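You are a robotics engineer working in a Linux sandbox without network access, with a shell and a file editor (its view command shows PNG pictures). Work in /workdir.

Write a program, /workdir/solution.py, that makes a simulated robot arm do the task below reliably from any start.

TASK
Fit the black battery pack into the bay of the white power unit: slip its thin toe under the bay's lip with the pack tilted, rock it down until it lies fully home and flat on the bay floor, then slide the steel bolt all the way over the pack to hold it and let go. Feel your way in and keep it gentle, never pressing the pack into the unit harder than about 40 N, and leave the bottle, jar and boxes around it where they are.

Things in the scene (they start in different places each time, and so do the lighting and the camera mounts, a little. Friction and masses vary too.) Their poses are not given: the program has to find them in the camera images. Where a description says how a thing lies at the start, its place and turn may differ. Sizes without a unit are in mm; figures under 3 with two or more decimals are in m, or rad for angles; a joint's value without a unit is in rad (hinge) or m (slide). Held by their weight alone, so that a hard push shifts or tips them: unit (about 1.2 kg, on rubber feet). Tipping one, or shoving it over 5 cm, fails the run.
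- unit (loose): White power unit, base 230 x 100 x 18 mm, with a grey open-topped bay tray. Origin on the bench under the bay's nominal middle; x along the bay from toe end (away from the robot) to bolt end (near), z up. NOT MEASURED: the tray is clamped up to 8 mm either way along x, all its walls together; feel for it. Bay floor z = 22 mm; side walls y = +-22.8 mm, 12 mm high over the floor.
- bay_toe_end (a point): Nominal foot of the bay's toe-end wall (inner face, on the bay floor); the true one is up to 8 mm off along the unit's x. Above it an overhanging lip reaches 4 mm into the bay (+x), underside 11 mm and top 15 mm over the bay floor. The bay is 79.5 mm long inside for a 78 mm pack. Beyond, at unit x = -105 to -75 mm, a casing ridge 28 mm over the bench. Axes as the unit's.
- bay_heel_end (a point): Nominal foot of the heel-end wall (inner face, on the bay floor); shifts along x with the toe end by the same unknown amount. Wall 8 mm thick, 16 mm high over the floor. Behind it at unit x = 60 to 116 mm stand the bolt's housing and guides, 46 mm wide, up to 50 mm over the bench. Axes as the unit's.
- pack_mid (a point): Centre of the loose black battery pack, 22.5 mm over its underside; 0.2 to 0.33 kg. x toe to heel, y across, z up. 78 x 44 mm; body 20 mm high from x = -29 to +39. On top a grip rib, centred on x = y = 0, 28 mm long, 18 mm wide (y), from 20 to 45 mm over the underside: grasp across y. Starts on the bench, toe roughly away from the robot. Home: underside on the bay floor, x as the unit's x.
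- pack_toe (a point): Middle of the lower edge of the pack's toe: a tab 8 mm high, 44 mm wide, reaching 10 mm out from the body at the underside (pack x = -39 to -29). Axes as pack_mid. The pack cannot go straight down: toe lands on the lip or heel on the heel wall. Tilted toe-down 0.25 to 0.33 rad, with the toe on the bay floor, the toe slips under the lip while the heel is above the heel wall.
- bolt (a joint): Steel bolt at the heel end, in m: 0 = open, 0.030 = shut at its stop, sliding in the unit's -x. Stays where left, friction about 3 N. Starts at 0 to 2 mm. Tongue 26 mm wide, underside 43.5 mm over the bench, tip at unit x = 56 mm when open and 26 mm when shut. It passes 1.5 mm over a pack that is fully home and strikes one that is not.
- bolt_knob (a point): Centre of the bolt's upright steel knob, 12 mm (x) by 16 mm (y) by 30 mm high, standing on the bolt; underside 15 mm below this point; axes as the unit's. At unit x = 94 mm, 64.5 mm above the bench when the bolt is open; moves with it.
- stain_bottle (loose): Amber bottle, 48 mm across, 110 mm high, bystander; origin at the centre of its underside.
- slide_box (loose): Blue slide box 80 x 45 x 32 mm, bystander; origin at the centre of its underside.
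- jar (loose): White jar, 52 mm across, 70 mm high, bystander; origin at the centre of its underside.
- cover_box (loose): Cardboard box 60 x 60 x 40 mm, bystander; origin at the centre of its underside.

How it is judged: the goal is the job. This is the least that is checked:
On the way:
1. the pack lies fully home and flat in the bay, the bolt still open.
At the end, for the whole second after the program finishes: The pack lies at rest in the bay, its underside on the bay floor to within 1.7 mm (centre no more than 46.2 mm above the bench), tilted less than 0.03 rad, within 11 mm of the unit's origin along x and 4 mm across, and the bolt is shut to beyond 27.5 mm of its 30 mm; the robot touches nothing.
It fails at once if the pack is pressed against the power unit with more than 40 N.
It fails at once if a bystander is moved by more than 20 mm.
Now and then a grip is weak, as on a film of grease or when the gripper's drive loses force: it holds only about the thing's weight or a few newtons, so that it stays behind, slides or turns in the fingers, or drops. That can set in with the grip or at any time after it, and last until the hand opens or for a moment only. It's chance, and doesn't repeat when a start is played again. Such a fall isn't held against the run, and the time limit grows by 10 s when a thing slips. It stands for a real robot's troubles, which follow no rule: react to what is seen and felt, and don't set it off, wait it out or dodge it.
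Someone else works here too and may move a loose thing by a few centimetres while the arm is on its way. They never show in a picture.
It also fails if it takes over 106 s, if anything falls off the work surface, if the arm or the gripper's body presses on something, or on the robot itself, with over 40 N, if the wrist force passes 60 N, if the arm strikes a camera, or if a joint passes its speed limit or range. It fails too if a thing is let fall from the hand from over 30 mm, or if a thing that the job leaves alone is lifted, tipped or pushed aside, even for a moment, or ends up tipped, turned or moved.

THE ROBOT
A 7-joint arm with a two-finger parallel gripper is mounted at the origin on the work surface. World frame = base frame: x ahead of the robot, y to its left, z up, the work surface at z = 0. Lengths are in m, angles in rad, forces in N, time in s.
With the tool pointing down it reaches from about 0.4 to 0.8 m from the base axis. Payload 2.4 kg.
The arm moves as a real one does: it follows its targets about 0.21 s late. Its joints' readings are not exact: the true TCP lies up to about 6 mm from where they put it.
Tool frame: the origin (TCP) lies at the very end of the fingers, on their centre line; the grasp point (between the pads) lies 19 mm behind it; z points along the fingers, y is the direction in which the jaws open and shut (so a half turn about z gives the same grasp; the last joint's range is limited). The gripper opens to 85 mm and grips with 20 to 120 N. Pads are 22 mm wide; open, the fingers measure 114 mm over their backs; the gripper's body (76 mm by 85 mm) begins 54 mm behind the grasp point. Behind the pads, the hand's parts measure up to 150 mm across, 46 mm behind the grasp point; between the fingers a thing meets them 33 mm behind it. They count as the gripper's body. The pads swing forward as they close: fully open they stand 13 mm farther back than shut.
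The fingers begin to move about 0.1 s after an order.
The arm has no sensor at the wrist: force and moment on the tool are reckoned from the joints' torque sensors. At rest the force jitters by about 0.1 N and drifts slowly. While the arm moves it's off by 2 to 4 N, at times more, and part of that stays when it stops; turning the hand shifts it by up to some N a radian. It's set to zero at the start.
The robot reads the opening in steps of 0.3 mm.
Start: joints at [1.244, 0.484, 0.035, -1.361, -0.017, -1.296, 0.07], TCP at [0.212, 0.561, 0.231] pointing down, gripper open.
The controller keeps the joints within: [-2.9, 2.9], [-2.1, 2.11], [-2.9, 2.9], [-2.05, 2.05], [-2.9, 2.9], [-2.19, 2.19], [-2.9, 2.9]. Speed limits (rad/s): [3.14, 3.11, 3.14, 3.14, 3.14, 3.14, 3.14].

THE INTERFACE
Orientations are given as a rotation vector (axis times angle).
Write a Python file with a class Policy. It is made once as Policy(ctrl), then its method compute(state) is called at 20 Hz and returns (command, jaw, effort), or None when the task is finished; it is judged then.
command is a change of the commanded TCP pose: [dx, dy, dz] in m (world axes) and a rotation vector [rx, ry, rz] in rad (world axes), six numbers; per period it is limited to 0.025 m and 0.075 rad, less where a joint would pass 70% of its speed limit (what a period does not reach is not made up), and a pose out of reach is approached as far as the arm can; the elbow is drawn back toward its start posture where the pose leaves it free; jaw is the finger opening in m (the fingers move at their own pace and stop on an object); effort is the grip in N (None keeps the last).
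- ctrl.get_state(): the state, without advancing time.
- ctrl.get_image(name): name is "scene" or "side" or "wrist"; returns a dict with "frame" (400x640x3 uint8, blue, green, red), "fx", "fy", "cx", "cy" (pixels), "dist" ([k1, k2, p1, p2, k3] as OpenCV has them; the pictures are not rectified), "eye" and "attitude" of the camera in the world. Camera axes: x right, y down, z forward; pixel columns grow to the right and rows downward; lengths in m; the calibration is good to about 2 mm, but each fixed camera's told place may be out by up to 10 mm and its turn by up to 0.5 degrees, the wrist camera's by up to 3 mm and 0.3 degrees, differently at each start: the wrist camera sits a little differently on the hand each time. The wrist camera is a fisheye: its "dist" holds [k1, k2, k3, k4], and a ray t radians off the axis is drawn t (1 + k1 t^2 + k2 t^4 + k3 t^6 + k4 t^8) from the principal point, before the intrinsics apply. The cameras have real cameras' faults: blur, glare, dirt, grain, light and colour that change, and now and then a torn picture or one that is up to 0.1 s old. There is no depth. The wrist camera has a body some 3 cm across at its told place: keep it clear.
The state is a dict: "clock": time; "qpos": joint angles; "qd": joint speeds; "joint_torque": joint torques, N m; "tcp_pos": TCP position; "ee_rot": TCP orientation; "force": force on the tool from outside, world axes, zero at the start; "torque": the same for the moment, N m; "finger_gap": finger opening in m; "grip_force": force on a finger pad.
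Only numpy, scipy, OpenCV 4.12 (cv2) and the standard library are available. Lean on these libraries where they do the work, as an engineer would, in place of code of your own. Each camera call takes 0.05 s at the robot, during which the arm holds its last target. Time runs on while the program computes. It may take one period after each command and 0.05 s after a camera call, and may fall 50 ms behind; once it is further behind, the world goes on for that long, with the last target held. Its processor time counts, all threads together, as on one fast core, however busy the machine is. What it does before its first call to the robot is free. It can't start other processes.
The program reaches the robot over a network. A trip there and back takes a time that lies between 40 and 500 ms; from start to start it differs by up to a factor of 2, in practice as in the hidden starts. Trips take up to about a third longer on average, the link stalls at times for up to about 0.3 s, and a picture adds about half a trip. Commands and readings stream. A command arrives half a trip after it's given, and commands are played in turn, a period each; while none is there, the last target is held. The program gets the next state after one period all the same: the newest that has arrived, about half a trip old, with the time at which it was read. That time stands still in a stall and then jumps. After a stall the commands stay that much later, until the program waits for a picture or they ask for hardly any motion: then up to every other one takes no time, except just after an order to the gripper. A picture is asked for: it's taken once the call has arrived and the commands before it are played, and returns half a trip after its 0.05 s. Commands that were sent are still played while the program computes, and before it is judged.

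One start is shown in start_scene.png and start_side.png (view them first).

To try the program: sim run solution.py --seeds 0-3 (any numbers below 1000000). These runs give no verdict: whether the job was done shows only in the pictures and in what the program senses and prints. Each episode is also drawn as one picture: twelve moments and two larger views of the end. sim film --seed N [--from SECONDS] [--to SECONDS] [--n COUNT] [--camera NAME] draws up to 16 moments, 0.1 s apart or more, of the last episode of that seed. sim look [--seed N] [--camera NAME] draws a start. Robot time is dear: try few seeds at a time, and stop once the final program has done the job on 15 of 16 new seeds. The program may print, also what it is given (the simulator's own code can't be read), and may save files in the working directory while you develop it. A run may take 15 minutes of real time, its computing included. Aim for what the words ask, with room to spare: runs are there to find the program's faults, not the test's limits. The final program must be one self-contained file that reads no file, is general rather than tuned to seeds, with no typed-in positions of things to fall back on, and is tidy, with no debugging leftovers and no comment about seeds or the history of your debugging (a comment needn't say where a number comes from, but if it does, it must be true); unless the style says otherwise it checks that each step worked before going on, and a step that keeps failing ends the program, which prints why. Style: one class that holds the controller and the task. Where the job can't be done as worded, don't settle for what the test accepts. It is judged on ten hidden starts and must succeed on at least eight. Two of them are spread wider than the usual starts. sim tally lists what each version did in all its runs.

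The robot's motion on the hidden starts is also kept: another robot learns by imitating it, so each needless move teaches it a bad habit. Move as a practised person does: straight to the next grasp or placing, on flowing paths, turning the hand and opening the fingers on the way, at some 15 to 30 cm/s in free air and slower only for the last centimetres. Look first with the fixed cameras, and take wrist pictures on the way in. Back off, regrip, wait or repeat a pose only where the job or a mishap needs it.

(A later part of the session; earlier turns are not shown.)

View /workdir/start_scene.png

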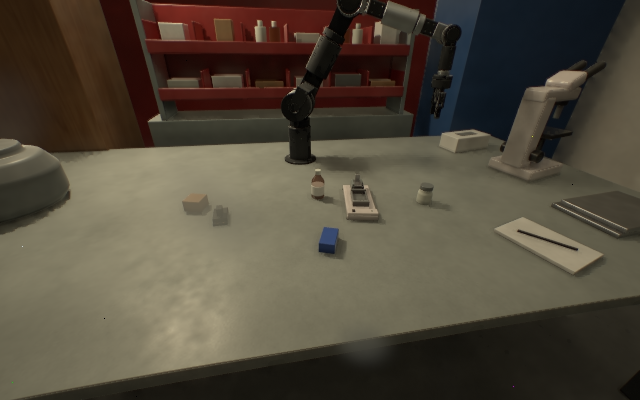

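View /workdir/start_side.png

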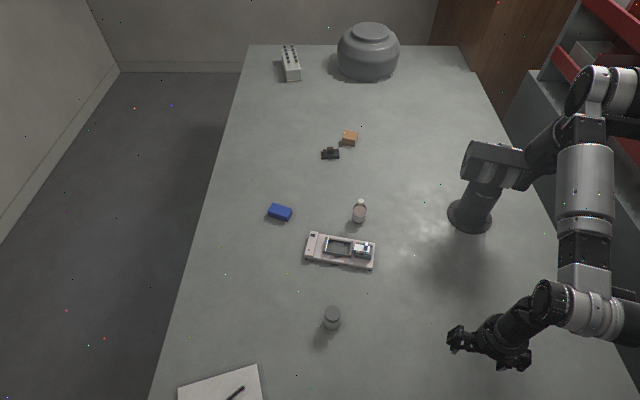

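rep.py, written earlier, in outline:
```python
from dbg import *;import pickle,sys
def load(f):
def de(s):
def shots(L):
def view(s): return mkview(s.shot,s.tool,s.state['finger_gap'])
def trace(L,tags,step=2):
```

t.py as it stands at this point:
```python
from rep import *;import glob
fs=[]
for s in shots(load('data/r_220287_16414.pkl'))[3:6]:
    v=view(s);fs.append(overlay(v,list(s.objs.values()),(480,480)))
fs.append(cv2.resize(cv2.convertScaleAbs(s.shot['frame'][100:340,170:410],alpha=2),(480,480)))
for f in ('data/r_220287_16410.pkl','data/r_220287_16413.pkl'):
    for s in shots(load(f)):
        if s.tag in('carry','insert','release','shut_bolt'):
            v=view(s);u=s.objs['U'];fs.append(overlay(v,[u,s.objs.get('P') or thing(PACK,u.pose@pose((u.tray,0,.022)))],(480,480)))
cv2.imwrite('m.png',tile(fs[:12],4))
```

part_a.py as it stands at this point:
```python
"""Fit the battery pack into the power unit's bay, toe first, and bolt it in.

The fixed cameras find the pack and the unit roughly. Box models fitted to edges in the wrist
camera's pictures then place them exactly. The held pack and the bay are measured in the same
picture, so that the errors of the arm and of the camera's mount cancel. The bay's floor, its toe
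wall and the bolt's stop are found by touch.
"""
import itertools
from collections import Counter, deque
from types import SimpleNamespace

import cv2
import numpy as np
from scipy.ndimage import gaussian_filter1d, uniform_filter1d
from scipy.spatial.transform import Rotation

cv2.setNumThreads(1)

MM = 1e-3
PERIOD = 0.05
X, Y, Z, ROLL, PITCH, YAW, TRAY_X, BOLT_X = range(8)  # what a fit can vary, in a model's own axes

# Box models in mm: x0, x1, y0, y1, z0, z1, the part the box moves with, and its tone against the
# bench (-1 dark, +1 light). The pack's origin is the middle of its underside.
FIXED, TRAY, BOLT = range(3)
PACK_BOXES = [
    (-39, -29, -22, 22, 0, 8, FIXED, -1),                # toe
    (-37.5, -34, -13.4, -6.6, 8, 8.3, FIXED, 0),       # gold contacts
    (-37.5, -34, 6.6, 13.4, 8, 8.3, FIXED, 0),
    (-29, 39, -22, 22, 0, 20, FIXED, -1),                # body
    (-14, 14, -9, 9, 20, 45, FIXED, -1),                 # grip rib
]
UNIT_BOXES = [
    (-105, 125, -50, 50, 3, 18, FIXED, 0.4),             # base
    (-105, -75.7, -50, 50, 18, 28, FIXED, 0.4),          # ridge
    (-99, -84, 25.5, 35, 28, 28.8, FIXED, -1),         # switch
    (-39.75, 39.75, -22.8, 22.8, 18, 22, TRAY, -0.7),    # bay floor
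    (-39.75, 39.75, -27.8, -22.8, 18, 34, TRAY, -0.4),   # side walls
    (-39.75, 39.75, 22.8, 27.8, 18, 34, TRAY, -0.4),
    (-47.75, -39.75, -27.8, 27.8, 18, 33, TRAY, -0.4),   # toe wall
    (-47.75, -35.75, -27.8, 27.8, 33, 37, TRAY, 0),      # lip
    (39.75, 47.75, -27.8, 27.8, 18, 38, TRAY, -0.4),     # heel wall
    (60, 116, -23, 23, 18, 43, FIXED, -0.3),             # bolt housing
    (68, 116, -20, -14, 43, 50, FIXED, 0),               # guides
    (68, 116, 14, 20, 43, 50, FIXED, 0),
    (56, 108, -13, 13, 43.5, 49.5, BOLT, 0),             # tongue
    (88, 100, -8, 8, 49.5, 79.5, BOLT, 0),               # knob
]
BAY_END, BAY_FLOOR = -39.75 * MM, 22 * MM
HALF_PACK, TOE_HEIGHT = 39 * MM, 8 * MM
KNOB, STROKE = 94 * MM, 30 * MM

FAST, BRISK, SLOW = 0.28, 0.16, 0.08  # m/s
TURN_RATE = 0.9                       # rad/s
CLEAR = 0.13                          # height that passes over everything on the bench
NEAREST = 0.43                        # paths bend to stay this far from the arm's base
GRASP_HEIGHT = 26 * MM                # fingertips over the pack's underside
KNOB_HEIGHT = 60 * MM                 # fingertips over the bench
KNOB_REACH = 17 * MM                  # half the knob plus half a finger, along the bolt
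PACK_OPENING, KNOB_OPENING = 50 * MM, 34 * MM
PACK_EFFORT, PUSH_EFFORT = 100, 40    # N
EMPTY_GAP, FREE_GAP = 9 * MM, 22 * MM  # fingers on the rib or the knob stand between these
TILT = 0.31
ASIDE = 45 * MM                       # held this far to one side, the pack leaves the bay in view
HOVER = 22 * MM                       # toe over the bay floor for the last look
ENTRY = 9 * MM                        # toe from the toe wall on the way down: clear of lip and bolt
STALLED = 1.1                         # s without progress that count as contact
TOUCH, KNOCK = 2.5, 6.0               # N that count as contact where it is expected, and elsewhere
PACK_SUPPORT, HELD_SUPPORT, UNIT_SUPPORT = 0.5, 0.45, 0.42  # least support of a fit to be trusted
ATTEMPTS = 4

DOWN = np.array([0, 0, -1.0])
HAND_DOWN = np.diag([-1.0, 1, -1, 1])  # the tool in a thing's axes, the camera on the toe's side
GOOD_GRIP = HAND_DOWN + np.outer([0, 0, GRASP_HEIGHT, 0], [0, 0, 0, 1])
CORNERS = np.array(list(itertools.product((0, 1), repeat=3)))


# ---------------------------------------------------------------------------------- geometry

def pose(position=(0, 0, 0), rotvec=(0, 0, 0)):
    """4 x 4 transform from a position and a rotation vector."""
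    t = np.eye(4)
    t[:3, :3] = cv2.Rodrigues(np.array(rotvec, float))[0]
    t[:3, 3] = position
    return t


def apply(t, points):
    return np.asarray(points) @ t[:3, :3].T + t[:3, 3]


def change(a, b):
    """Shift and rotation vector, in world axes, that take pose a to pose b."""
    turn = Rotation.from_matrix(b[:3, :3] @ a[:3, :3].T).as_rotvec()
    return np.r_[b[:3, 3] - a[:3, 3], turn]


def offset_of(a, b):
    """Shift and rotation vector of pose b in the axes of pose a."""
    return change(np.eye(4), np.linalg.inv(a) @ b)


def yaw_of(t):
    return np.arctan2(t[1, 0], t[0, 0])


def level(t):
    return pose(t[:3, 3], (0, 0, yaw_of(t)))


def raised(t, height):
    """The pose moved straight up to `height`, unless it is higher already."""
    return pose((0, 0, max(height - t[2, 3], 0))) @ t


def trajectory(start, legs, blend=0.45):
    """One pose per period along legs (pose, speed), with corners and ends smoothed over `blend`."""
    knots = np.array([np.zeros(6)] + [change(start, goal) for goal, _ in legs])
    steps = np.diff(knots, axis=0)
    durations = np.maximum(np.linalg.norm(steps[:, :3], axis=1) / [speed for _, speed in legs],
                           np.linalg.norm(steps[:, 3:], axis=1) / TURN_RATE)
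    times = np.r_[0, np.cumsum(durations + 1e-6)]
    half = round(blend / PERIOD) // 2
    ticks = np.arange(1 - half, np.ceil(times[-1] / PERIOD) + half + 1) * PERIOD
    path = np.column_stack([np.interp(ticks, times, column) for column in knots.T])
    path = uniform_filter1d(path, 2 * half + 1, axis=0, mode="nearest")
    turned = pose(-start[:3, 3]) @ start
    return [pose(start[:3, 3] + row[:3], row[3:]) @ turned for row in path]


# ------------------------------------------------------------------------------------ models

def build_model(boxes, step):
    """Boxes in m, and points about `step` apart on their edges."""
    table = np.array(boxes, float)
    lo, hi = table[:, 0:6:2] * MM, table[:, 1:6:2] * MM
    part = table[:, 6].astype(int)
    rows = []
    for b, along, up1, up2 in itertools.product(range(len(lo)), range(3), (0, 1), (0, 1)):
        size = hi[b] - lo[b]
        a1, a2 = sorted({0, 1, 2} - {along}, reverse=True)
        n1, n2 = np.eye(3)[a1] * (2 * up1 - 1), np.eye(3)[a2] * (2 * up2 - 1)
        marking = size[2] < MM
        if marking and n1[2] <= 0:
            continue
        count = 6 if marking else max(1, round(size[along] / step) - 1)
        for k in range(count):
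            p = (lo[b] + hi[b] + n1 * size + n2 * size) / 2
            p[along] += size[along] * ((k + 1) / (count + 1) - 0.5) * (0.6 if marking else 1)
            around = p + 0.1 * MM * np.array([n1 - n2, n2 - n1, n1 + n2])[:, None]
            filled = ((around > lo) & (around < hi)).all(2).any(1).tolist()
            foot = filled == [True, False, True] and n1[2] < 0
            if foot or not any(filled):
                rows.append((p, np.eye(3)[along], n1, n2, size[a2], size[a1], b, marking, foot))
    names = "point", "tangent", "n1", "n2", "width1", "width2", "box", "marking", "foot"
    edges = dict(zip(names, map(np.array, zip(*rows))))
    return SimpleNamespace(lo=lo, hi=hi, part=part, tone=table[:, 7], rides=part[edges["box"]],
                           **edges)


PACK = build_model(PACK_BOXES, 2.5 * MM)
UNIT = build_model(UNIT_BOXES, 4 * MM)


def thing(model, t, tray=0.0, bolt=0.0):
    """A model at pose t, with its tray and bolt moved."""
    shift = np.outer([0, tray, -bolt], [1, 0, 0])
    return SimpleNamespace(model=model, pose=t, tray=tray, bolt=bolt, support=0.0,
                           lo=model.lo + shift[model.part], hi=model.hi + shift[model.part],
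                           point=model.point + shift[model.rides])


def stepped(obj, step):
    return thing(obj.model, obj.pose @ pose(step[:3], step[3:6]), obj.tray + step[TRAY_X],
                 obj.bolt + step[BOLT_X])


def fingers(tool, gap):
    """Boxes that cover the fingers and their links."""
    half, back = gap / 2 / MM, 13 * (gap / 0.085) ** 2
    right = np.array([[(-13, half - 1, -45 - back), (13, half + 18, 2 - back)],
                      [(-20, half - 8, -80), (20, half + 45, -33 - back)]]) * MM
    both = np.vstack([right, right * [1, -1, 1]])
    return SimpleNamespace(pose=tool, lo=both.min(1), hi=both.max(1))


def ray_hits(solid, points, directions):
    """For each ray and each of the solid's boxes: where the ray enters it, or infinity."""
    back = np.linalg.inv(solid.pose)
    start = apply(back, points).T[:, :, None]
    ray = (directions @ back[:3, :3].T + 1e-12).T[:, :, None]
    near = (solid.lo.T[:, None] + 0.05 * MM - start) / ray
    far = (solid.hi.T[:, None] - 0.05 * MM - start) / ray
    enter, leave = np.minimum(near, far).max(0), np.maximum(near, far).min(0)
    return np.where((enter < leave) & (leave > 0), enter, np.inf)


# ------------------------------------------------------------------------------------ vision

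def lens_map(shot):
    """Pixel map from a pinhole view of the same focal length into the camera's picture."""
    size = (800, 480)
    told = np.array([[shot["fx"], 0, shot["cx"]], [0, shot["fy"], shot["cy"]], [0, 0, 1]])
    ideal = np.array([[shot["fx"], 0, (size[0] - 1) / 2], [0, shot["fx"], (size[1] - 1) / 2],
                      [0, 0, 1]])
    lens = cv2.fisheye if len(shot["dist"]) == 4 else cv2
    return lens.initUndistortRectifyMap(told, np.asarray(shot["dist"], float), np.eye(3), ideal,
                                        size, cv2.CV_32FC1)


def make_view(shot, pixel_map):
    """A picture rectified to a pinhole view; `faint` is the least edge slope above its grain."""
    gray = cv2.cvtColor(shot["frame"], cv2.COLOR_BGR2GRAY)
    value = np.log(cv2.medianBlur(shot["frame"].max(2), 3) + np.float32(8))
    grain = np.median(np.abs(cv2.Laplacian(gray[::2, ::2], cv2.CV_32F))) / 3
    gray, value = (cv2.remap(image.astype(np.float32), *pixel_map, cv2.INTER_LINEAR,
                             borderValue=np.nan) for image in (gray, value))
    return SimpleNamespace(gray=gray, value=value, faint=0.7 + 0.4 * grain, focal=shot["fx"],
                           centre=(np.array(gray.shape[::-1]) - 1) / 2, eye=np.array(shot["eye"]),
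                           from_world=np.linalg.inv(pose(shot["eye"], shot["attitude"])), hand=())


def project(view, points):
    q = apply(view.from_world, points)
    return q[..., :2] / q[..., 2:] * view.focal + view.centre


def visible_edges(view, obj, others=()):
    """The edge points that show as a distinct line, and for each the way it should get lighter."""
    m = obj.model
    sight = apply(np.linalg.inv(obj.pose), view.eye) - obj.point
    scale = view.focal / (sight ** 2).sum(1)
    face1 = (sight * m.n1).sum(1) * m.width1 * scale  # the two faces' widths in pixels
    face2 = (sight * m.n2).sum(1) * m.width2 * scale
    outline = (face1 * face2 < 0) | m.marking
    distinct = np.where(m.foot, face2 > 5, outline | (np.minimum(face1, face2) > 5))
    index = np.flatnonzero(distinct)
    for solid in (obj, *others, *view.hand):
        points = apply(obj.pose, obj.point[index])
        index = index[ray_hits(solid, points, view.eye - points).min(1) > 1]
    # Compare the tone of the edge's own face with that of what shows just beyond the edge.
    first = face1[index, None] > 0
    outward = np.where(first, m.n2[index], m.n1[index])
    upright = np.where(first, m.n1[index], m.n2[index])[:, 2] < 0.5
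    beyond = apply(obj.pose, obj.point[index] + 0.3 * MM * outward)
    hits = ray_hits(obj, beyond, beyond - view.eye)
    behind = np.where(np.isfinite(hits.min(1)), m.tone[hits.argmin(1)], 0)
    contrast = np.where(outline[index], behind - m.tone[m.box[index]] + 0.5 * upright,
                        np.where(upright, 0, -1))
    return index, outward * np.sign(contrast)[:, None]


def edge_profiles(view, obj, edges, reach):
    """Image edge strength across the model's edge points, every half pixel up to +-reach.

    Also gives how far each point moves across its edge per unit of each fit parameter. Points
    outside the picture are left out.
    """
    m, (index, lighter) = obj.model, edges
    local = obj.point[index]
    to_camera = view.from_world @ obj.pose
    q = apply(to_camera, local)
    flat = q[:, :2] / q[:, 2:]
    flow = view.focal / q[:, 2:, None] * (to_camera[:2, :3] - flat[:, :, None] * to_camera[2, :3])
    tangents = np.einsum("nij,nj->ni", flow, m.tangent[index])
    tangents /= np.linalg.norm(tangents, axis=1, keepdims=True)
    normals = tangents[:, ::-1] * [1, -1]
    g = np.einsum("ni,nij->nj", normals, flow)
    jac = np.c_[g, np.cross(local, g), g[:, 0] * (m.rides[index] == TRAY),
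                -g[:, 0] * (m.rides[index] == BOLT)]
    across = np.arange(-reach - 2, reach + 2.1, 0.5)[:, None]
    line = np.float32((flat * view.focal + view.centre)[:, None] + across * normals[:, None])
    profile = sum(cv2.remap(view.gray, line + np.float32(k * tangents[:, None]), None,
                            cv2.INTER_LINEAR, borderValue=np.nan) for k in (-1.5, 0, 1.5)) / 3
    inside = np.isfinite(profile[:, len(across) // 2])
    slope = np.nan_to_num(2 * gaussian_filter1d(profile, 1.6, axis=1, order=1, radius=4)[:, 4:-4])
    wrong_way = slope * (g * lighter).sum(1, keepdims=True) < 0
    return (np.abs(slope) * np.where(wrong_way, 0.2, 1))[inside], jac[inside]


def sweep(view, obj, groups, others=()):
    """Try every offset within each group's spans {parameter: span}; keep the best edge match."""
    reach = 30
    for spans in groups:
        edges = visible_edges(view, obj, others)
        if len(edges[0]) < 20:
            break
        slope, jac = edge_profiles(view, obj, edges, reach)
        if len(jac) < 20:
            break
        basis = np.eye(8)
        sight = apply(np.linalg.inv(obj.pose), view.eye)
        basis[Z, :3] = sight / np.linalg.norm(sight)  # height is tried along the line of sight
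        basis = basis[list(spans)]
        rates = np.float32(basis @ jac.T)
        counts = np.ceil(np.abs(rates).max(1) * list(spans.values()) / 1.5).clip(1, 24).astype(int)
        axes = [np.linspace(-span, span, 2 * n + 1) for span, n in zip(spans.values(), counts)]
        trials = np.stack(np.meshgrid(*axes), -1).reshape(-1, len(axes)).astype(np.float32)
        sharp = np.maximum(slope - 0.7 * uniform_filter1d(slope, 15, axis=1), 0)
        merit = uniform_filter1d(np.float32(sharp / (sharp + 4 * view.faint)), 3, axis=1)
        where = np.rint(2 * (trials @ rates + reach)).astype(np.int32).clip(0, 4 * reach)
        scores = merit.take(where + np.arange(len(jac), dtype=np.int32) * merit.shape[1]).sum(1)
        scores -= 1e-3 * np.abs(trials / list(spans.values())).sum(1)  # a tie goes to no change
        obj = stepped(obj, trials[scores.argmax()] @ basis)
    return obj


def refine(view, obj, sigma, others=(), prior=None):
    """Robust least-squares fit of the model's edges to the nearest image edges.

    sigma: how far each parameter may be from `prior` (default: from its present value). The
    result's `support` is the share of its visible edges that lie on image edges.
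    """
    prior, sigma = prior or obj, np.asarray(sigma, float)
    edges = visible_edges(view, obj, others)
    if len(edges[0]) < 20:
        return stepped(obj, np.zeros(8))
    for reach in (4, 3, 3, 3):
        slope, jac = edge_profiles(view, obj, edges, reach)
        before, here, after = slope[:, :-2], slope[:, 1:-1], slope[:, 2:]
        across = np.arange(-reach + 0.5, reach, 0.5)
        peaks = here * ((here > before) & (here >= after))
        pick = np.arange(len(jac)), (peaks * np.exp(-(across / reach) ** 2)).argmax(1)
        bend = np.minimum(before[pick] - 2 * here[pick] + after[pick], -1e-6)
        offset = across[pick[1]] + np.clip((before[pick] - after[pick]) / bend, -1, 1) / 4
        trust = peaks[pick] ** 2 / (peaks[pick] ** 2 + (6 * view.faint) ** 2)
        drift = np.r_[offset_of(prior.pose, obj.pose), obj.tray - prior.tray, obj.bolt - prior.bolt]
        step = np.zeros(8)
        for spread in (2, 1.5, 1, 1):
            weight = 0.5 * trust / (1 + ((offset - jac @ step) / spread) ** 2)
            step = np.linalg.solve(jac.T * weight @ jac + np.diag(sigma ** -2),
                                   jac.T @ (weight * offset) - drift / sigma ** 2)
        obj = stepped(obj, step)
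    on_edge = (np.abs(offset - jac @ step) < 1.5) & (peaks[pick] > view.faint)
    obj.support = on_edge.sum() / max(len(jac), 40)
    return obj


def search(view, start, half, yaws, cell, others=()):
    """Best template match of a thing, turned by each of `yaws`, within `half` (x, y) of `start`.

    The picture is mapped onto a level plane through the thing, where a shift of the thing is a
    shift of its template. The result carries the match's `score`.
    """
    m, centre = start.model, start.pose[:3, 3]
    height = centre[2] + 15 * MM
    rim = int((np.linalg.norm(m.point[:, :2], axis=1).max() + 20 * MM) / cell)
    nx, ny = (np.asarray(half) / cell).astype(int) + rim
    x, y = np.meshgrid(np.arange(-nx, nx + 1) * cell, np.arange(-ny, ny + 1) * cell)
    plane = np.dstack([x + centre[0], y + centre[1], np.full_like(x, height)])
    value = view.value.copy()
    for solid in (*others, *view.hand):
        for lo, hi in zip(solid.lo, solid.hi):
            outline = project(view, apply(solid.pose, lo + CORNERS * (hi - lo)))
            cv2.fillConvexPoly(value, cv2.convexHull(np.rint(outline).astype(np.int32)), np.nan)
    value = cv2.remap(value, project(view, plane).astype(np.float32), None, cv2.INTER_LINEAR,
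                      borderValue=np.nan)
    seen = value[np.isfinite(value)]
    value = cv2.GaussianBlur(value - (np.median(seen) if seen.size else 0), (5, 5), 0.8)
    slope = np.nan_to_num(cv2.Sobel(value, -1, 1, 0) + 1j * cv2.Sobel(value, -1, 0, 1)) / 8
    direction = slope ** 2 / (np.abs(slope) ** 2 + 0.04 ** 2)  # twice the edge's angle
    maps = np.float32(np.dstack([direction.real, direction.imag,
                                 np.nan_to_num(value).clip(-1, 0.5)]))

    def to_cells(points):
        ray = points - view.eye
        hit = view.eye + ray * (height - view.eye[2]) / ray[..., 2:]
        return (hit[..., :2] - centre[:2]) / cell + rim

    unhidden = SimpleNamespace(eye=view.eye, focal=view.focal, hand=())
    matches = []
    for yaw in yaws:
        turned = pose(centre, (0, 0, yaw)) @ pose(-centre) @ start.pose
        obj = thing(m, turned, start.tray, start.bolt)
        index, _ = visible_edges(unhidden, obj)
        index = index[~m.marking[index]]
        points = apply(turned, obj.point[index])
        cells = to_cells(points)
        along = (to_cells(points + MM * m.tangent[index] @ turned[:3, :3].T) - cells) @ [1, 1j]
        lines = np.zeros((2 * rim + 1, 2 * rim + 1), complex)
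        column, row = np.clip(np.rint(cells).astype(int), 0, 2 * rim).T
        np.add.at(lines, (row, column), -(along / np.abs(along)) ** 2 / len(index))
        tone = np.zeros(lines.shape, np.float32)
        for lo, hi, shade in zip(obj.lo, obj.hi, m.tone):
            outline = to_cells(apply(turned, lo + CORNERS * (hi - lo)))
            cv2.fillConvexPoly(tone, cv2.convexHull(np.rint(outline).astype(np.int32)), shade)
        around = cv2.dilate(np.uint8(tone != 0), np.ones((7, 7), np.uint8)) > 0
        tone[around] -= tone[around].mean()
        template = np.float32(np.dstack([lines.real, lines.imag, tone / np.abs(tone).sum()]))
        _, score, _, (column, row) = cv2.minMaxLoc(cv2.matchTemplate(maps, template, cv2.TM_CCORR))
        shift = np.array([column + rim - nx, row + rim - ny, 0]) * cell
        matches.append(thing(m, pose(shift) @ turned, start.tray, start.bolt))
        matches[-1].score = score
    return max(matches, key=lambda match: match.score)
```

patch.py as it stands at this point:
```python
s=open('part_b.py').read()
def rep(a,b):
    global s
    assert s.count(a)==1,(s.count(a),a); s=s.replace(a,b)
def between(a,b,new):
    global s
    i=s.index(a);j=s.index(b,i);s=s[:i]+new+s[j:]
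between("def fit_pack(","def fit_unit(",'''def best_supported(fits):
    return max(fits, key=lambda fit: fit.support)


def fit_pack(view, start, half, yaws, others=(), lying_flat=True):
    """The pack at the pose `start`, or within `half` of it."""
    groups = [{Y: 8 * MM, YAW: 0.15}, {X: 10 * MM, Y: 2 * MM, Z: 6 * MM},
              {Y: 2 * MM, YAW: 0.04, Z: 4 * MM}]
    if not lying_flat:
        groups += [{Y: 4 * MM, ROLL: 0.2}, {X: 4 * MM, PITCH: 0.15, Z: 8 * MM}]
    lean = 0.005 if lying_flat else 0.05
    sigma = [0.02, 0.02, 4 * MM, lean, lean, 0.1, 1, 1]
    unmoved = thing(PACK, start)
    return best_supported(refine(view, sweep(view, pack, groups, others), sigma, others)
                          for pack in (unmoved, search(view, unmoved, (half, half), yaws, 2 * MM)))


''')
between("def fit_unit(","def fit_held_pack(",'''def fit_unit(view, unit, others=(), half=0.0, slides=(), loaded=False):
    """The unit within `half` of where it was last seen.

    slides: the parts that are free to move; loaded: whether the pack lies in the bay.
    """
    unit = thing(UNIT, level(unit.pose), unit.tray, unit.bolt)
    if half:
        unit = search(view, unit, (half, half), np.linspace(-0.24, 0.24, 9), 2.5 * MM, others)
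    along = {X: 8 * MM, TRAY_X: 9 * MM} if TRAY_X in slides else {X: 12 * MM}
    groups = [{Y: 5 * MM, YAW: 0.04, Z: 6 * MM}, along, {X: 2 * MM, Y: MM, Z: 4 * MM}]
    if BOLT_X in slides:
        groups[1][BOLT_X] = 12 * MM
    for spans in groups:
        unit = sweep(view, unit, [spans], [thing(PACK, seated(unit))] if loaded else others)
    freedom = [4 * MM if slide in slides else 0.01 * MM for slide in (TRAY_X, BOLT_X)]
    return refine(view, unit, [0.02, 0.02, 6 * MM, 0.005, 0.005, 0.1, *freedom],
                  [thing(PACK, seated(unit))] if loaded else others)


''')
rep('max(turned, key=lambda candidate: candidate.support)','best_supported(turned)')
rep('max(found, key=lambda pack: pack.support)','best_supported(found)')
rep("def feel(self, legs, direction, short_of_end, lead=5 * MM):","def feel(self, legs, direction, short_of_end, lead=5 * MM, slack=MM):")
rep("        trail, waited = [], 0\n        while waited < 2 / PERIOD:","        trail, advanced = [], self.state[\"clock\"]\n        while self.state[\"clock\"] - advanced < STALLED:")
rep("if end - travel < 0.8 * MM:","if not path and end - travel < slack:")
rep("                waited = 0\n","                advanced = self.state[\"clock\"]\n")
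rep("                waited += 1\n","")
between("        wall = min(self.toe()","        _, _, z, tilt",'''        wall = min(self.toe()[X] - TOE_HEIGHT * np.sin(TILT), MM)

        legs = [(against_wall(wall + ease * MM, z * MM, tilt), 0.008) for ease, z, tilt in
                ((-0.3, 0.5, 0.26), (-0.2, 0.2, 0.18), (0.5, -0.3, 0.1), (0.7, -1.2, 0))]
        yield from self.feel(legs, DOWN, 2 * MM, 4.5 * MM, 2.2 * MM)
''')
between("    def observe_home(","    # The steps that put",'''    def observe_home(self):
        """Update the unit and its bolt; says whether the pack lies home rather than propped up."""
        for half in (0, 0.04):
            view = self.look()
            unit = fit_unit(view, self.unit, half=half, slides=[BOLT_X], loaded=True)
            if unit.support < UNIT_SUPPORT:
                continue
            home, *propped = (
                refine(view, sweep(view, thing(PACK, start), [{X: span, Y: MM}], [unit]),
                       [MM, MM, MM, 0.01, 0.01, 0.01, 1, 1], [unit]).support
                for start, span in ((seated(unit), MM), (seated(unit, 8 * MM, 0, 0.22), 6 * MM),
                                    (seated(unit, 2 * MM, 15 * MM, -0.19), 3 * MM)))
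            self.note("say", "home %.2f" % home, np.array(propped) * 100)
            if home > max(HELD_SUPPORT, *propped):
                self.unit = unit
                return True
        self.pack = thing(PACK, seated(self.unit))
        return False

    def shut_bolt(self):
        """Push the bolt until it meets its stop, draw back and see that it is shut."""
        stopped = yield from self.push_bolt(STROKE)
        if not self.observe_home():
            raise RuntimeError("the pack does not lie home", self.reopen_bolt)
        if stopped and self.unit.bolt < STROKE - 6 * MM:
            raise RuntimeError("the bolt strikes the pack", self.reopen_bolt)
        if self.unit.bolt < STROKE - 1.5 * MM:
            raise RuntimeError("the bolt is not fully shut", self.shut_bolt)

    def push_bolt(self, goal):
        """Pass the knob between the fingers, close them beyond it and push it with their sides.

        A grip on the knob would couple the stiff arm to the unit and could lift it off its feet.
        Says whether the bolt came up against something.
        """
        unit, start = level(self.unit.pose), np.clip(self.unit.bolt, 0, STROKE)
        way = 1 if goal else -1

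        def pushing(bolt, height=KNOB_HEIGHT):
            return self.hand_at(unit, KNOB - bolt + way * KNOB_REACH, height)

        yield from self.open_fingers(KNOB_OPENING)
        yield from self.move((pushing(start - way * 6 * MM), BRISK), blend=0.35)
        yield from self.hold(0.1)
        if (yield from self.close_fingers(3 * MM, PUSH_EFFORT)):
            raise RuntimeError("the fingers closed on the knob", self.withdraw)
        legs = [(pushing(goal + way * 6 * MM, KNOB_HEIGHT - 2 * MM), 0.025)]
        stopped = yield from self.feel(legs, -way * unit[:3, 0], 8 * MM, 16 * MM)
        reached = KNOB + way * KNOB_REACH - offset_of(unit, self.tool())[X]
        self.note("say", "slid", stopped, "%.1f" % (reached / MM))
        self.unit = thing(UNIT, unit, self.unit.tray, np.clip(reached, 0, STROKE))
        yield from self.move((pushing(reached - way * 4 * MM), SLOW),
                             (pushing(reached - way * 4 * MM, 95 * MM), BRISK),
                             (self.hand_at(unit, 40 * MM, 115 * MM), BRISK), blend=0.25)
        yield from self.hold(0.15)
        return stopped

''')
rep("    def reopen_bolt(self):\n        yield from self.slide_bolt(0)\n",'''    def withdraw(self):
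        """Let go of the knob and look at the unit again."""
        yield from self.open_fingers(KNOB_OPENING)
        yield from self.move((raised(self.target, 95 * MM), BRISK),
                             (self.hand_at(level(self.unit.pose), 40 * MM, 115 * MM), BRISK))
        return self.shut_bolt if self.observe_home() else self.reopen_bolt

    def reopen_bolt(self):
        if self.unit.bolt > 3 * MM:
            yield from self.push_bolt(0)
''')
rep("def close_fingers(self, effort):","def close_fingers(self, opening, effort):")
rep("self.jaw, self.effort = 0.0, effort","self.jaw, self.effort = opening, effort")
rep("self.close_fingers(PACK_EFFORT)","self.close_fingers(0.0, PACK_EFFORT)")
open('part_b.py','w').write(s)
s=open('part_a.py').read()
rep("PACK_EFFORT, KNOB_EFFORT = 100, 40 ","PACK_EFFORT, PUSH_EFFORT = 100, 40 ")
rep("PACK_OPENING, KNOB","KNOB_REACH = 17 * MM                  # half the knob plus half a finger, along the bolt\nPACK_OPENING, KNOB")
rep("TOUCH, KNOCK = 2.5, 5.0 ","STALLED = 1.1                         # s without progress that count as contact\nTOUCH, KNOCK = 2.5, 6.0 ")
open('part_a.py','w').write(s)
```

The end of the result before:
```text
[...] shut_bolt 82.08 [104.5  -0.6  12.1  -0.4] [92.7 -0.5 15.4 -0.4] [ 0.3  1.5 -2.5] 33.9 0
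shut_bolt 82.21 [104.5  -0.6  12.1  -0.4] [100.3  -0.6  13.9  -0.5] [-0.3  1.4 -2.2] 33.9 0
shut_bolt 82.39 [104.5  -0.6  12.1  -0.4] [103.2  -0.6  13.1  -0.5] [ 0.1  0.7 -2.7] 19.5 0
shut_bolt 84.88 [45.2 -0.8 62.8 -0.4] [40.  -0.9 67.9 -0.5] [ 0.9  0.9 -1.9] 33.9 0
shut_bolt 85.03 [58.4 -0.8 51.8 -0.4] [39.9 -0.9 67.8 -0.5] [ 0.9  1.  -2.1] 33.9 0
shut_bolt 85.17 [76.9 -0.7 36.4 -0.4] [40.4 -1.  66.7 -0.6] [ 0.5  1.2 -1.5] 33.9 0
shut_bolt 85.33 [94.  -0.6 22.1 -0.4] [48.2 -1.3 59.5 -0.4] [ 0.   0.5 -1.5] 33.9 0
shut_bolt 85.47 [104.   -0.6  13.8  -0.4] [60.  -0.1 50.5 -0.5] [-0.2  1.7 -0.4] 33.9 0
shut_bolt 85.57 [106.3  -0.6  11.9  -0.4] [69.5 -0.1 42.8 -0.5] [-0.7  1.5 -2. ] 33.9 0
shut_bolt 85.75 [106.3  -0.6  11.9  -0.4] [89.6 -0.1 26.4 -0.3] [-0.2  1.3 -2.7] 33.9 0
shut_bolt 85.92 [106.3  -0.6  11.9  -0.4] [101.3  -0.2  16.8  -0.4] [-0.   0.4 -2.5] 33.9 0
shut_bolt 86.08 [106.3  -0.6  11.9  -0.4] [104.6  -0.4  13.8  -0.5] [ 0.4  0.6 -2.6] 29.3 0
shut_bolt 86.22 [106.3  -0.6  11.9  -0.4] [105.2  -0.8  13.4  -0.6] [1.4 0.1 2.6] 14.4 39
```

```bash
cd /workdir; cat > t.py <<'E'
from rep import *;import glob
def top(v,u,z,xr=(-.06,.135),yr=.036,s=.0002):
    X_,Y_=np.meshgrid(np.arange(*xr,s),np.arange(yr,-yr,-s))
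    m=project(v,apply(u.pose,np.dstack([X_,Y_,X_*0+z]))).astype('f4')
    g=np.nan_to_num(cv2.remap(v.gray,m,None,cv2.INTER_CUBIC));f=cv2.cvtColor((np.clip(g/np.percentile(g,99),0,1)*255).astype('u1'),8)
    for x in np.arange(-60,131,10):
        i=int((x/1000-xr[0])/s);cv2.line(f,(i,0),(i,12),(0,0,255));cv2.putText(f,str(x),(i-10,25),0,.4,(0,0,255));cv2.circle(f,(i,180),1,(0,0,255))
    for y in np.arange(-30,31,10):
        i=int((yr-y/1000)/s);cv2.line(f,(0,i),(12,i),(0,0,255))
    return f
fs=[]
for k in (4,6,7):
    S=shots(load(f'data/s{k}.pkl'))
    a=[s for s in S if s.tag=='release'][0];b=[s for s in S if s.tag=='shut_bolt'][1]
    for s in (a,b):fs.append(top(view(s),s.objs['U'],.0495))
fs+=[top(view(s),s.objs['U'],z) for z in (.043,.0795)]
cv2.imwrite('m.png',tile(fs,2))
E
python3 t.py; sim film --seed 4 --from 39 --to 40 --n 1 --camera wrist
```

View /workdir/m.png

```text
picture: /workdir/pics/part_0_4.png
```

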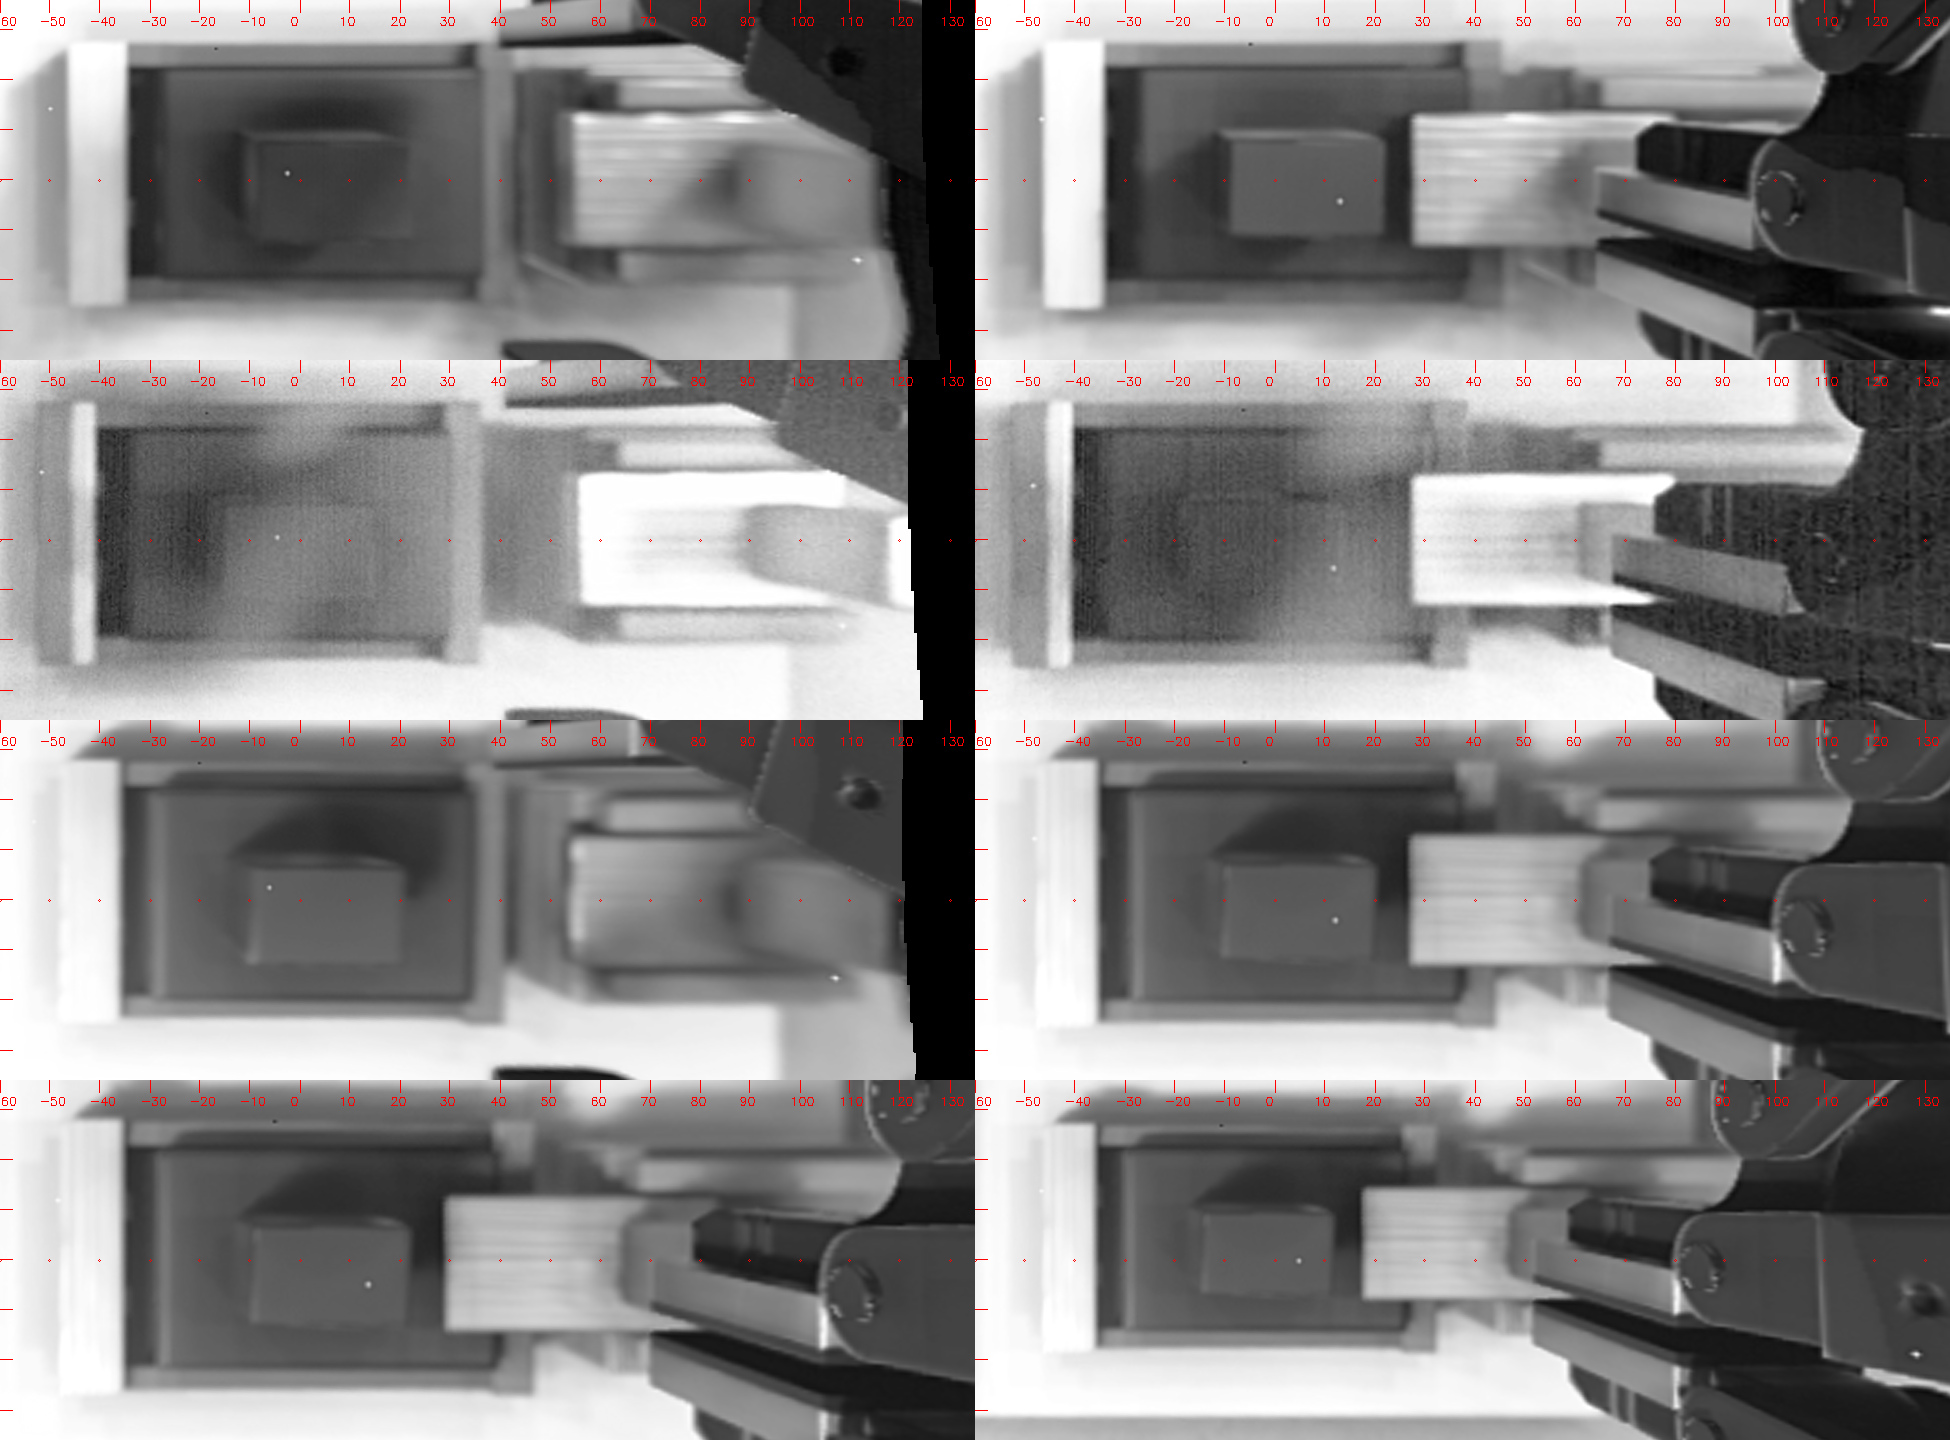

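```bash
cd /workdir; cat > pt.py <<'E'
class F:
    def __init__(s,f): s.f=f; s.s=open(f).read()
    def rep(s,a,b):
        assert s.s.count(a)==1,(s.s.count(a),a); s.s=s.s.replace(a,b)
    def between(s,a,b,new):
        i=s.s.index(a);j=s.s.index(b,i);s.s=s.s[:i]+new+s.s[j:]
    def save(s): open(s.f,'w').write(s.s)
E
cat > patch.py <<'E'
from pt import F
a=F('part_a.py')
a.rep("(68, 116, -20, -14, 43, 50","(64, 116, -20, -14, 43, 50");a.rep("(68, 116, 14, 20, 43, 50","(64, 116, 14, 20, 43, 50")
a.rep("(56, 108, -13, 13, 43.5, 49.5, BOLT, 0),             # tongue","(56.5, 108, -13, 13, 49, 49.5, BOLT, 0.4),           # top of the tongue")
a.rep("UNIT = build_model(UNIT_BOXES, 4 * MM)\n","""UNIT = build_model(UNIT_BOXES, 4 * MM)
LOADED_UNIT = build_model(UNIT_BOXES + [(*box[:4], box[4] + 22, box[5] + 22, TRAY, box[7])
                                        for box in PACK_BOXES], 4 * MM)
""")
a.save()
b=F('part_b.py')
b.between("def fit_unit(","def fit_held_pack(",'''def fit_unit(view, unit, others=(), half=0.0, slide=TRAY_X, model=UNIT):
    """The unit within `half` of where it was last seen, with one sliding part free to move."""
    unit = thing(model, level(unit.pose), unit.tray, unit.bolt)
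    if half:
        unit = search(view, unit, (half, half), np.linspace(-0.24, 0.24, 9), 2.5 * MM, others)
    unit = sweep(view, unit, [{Y: 5 * MM, YAW: 0.04, Z: 6 * MM}, {X: 8 * MM, slide: 9 * MM},
                              {X: 2 * MM, Y: MM, Z: 4 * MM}], others)
    sigma = [0.02, 0.02, 6 * MM, 0.005, 0.005, 0.1, 0.01 * MM, 0.01 * MM]
    sigma[slide] = 4 * MM
    return refine(view, unit, sigma, others)


def pose_supports(view, unit):
    """How well a pack fits lying home, propped on the heel wall, and propped on the lip."""
    unit = thing(UNIT, unit.pose, unit.tray, unit.bolt)
    sigma = [2 * MM, MM, 2 * MM, 0.01, 0.02, 0.01, 1, 1]
    starts = ((seated(unit), 2 * MM), (seated(unit, 8 * MM, 0, 0.22), 6 * MM),
              (seated(unit, 2 * MM, 15 * MM, -0.19), 2 * MM))
    return [refine(view, sweep(view, thing(PACK, start), [{X: span, Y: MM, Z: 2 * MM}], [unit]),
                   sigma, [unit]).support for start, span in starts]


''')
b.save()
E
python3 patch.py; cat > t.py <<'E'
from rep import *;import glob
exec(open('part_b.py').read())
rng=np.random.default_rng(0);it=[[],[]]
for k in (4,5,6,7):
    S=shots(load(f'data/s{k}.pkl'));u0=[s for s in S if s.tag=='insert'][0].objs['U']
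    for s in [s for s in S if s.tag in('release','shut_bolt')][:4]:
        v=view(s);out=[]
        for j in range(3):
            b=.001 if s.tag=='release' else .03
            u=thing(UNIT,u0.pose@pose((rng.uniform(-.004,.004) if j<2 else .02,rng.uniform(-.002,.002),0)),u0.tray,b+rng.uniform(-.003,.003))
            u=fit_unit(v,u,half=0.04*(j==2),slide=BOLT_X,model=LOADED_UNIT);out.append('%.2f %s b %.1f'%(u.support,offset_of(u0.pose,u.pose)[:3]*1000,u.bolt*1000))
        print(k,s.tag,*out,np.array(pose_supports(v,u))*100,sep=' | ');it[s.tag!='release'].append((v,u,[]))
for i in it:edge_res(i);print()
E
python3 t.py
```

```text
4 | release | 0.65 [-1.9 -0.5  0.1] b 1.3 | 0.65 [-1.8 -0.6  0.1] b 1.3 | 0.66 [-1.9 -0.5  0.1] b 11.4 | [69.6 39.7 34.1]
4 | shut_bolt | 0.67 [-3.4 -0.6  0.1] b 28.2 | 0.68 [-2.5 -0.6  0.3] b 29.1 | 0.69 [-2.5 -0.6  0.3] b 29.2 | [82.1 46.3 36.9]
4 | shut_bolt | 0.68 [-3.2 -0.6  0.2] b 28.3 | 0.73 [-2.8 -0.6  0.2] b 28.8 | 0.68 [-3.3 -0.6  0.2] b 28.3 | [59.8 54.6 38.7]
4 | shut_bolt | 0.69 [-4.7 -0.7  0. ] b 27.0 | 0.69 [-4.7 -0.7  0. ] b 27.0 | 0.69 [-4.7 -0.7  0. ] b 27.0 | [73.2 54.1 41.2]
5 | release | 0.69 [0.6 0.1 1. ] b 4.5 | 0.69 [0.5 0.1 0.9] b 4.4 | 0.69 [0.6 0.1 1. ] b 4.5 | [59.4 41.4 33.6]
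5 | shut_bolt | 0.67 [-1.1  0.3  1. ] b 30.2 | 0.69 [-0.9  0.3  1.3] b 32.3 | 0.69 [-1.2  0.3  1.1] b 30.2 | [63.3 45.6 52.4]
6 | release | 0.63 [-0.3 -0.3  0.9] b 0.7 | 0.65 [-0.3 -0.4  0.7] b 0.5 | 0.63 [-0.3 -0.3  0.7] b 0.5 | [65.2 44.2 28.7]
6 | shut_bolt | 0.73 [-4.  -0.4  1.1] b 26.7 | 0.66 [-8.7 -0.4  1.1] b 22.0 | 0.67 [-8.7 -0.4  1. ] b 21.9 | [58.8 54.7 37.3]
6 | shut_bolt | 0.77 [-3.  -0.4  0.9] b 27.5 | 0.78 [-3.  -0.4  0.9] b 27.5 | 0.78 [-3.  -0.4  0.9] b 27.5 | [70.2 55.7 37.1]
6 | shut_bolt | 0.79 [-1.5 -0.4  1. ] b 29.0 | 0.78 [-1.5 -0.4  1.1] b 29.0 | 0.69 [-8.2 -0.4  0.9] b 22.2 | [62.2 54.7 44.6]
7 | release | 0.59 [-1.6 -0.3  0.4] b 1.5 | 0.60 [-1.8 -0.3  0.4] b 1.3 | 0.60 [-1.6 -0.3  0.4] b 1.5 | [51.7 34.6 22.8]
7 | shut_bolt | 0.67 [-2.5 -0.3  0.4] b 29.3 | 0.61 [-4.4 -0.3  0.2] b 27.3 | 0.61 [-4.4 -0.3  0.2] b 27.3 | [63.3 42.3 45.1]
7 | shut_bolt | 0.71 [-1.8 -0.3  0.3] b 29.6 | 0.70 [-1.8 -0.3  0.3] b 29.6 | 0.72 [-1.8 -0.3  0.4] b 29.7 | [70.3 48.5 47.5]
7 | release | 0.61 [-2.  -1.5  0.4] b 0.0 | 0.61 [-2.  -1.5  0.4] b 0.1 | 0.62 [-1.8 -1.5  0.3] b 0.3 | [52.9 29.6 31.5]
(0, (0, -1, 1)) 183 out mm -0.01 mad 0.10 str 11.5
(0, (0, 1, 1)) 155 out mm -0.02 mad 0.09 str 12.8
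(0, (1, 0, 1)) 24 out mm -0.04 mad 0.34 str 4.6
(4, (0, -1, 1)) 89 out mm 0.26 mad 0.15 str 11.6
(5, (0, -1, 1)) 35 out mm -0.27 mad 0.08 str 8.5
(5, (0, 1, 1)) 83 out mm -0.17 mad 0.27 str 7.0
(7, (-1, 0, 1)) 16 out mm 0.51 mad 0.42 str 2.9
(7, (1, 0, 1)) 65 out mm 0.49 mad 0.20 str 16.4
(8, (1, 0, 1)) 18 out mm 1.28 mad 0.18 str 2.8
(9, (-1, -1, 0)) 22 out mm -0.63 mad 0.18 str 8.3
(9, (-1, 0, -1)) 35 out mm 1.02 mad 0.00 str 6.9
(9, (-1, 0, 1)) 10 out mm -0.03 mad 0.34 str 7.8
(9, (0, -1, 1)) 61 out mm -0.36 mad 0.20 str 8.2
(10, (0, -1, 1)) 25 out mm 0.34 mad 0.25 str 2.6
(12, (-1, 0, 1)) 30 out mm 0.04 mad 0.12 str 10.6
(12, (0, -1, 1)) 29 out mm 0.10 mad 0.15 str 7.9
(13, (-1, -1, 0)) 21 out mm -0.59 mad 0.19 str 3.5
(13, (-1, 0, -1)) 14 out mm 0.51 mad 0.19 str 2.8
(15, (1, 0, 1)) 30 out mm -0.31 mad 0.01 str 14.4
(16, (1, 0, 1)) 30 out mm -0.31 mad 0.20 str 16.6
(17, (-1, 0, 1)) 10 out mm -0.30 mad 0.03 str 4.6
(17, (0, -1, 1)) 78 out mm 0.10 mad 0.23 str 6.3
(17, (0, 1, 1)) 30 out mm 0.65 mad 0.12 str 6.4
(17, (1, 0, 1)) 50 out mm 0.21 mad 0.26 str 5.3
(18, (-1, 0, 1)) 11 out mm -0.28 mad 0.34 str 3.3
(18, (-1, 1, 0)) 14 out mm 0.81 mad 0.48 str 2.5
(18, (0, -1, 1)) 13 out mm -0.45 mad 0.19 str 2.5
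(18, (0, 1, 1)) 23 out mm -0.33 mad 0.47 str 4.5

(0, (0, -1, 1)) 342 out mm -0.09 mad 0.05 str 13.9
(0, (0, 1, 1)) 378 out mm -0.02 mad 0.08 str 14.1
(4, (0, -1, 1)) 160 out mm 0.34 mad 0.27 str 9.6
(5, (0, -1, 1)) 89 out mm -0.34 mad 0.11 str 9.3
(5, (0, 1, 1)) 155 out mm -0.13 mad 0.18 str 10.7
(7, (-1, 0, 1)) 68 out mm 0.18 mad 0.62 str 2.9
(7, (0, -1, 1)) 10 out mm 0.86 mad 0.01 str 3.6
(7, (0, 1, 1)) 11 out mm 0.37 mad 0.22 str 4.1
(7, (1, 0, -1)) 44 out mm 1.29 mad 0.02 str 10.6
(7, (1, 0, 1)) 52 out mm -0.01 mad 0.11 str 23.3
(8, (-1, 0, 1)) 12 out mm -1.17 mad 0.42 str 5.3
(8, (1, 0, 1)) 33 out mm 0.45 mad 0.60 str 4.4
(9, (-1, -1, 0)) 36 out mm -0.73 mad 0.41 str 6.9
(9, (-1, 0, -1)) 13 out mm 1.47 mad 0.30 str 3.4
(9, (-1, 1, 0)) 23 out mm 0.15 mad 0.30 str 10.4
(9, (0, 1, 1)) 27 out mm -0.02 mad 0.10 str 12.7
(12, (-1, 0, 1)) 54 out mm -0.00 mad 0.06 str 21.8
(12, (0, -1, 1)) 41 out mm 0.04 mad 0.10 str 16.6
(12, (0, 1, 1)) 41 out mm 0.18 mad 0.09 str 22.5
(13, (-1, 0, -1)) 19 out mm 1.03 mad 0.58 str 4.1
(15, (0, -1, 1)) 11 out mm -0.22 mad 0.16 str 3.1
(15, (1, 0, 1)) 47 out mm -0.86 mad 0.50 str 19.9
(16, (1, 0, 1)) 49 out mm -0.59 mad 0.58 str 19.7
(17, (-1, 0, 1)) 20 out mm 0.01 mad 0.06 str 23.6
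(17, (0, -1, 1)) 144 out mm 0.09 mad 0.10 str 6.0
(17, (0, 1, 1)) 64 out mm 0.67 mad 0.09 str 7.8
(17, (1, 0, 1)) 26 out mm 1.52 mad 0.07 str 5.2
(17, (1, 1, 0)) 16 out mm 1.28 mad 0.05 str 3.6
(18, (-1, -1, 0)) 12 out mm 0.17 mad 0.22 str 3.0
(18, (-1, 0, 1)) 18 out mm -0.77 mad 0.33 str 3.6
(18, (0, -1, 1)) 38 out mm -0.56 mad 0.23 str 3.6
(18, (1, 0, 1)) 17 out mm 0.79 mad 0.21 str 5.9
(18, (1, 1, 0)) 30 out mm -0.56 mad 0.29 str 3.3
```

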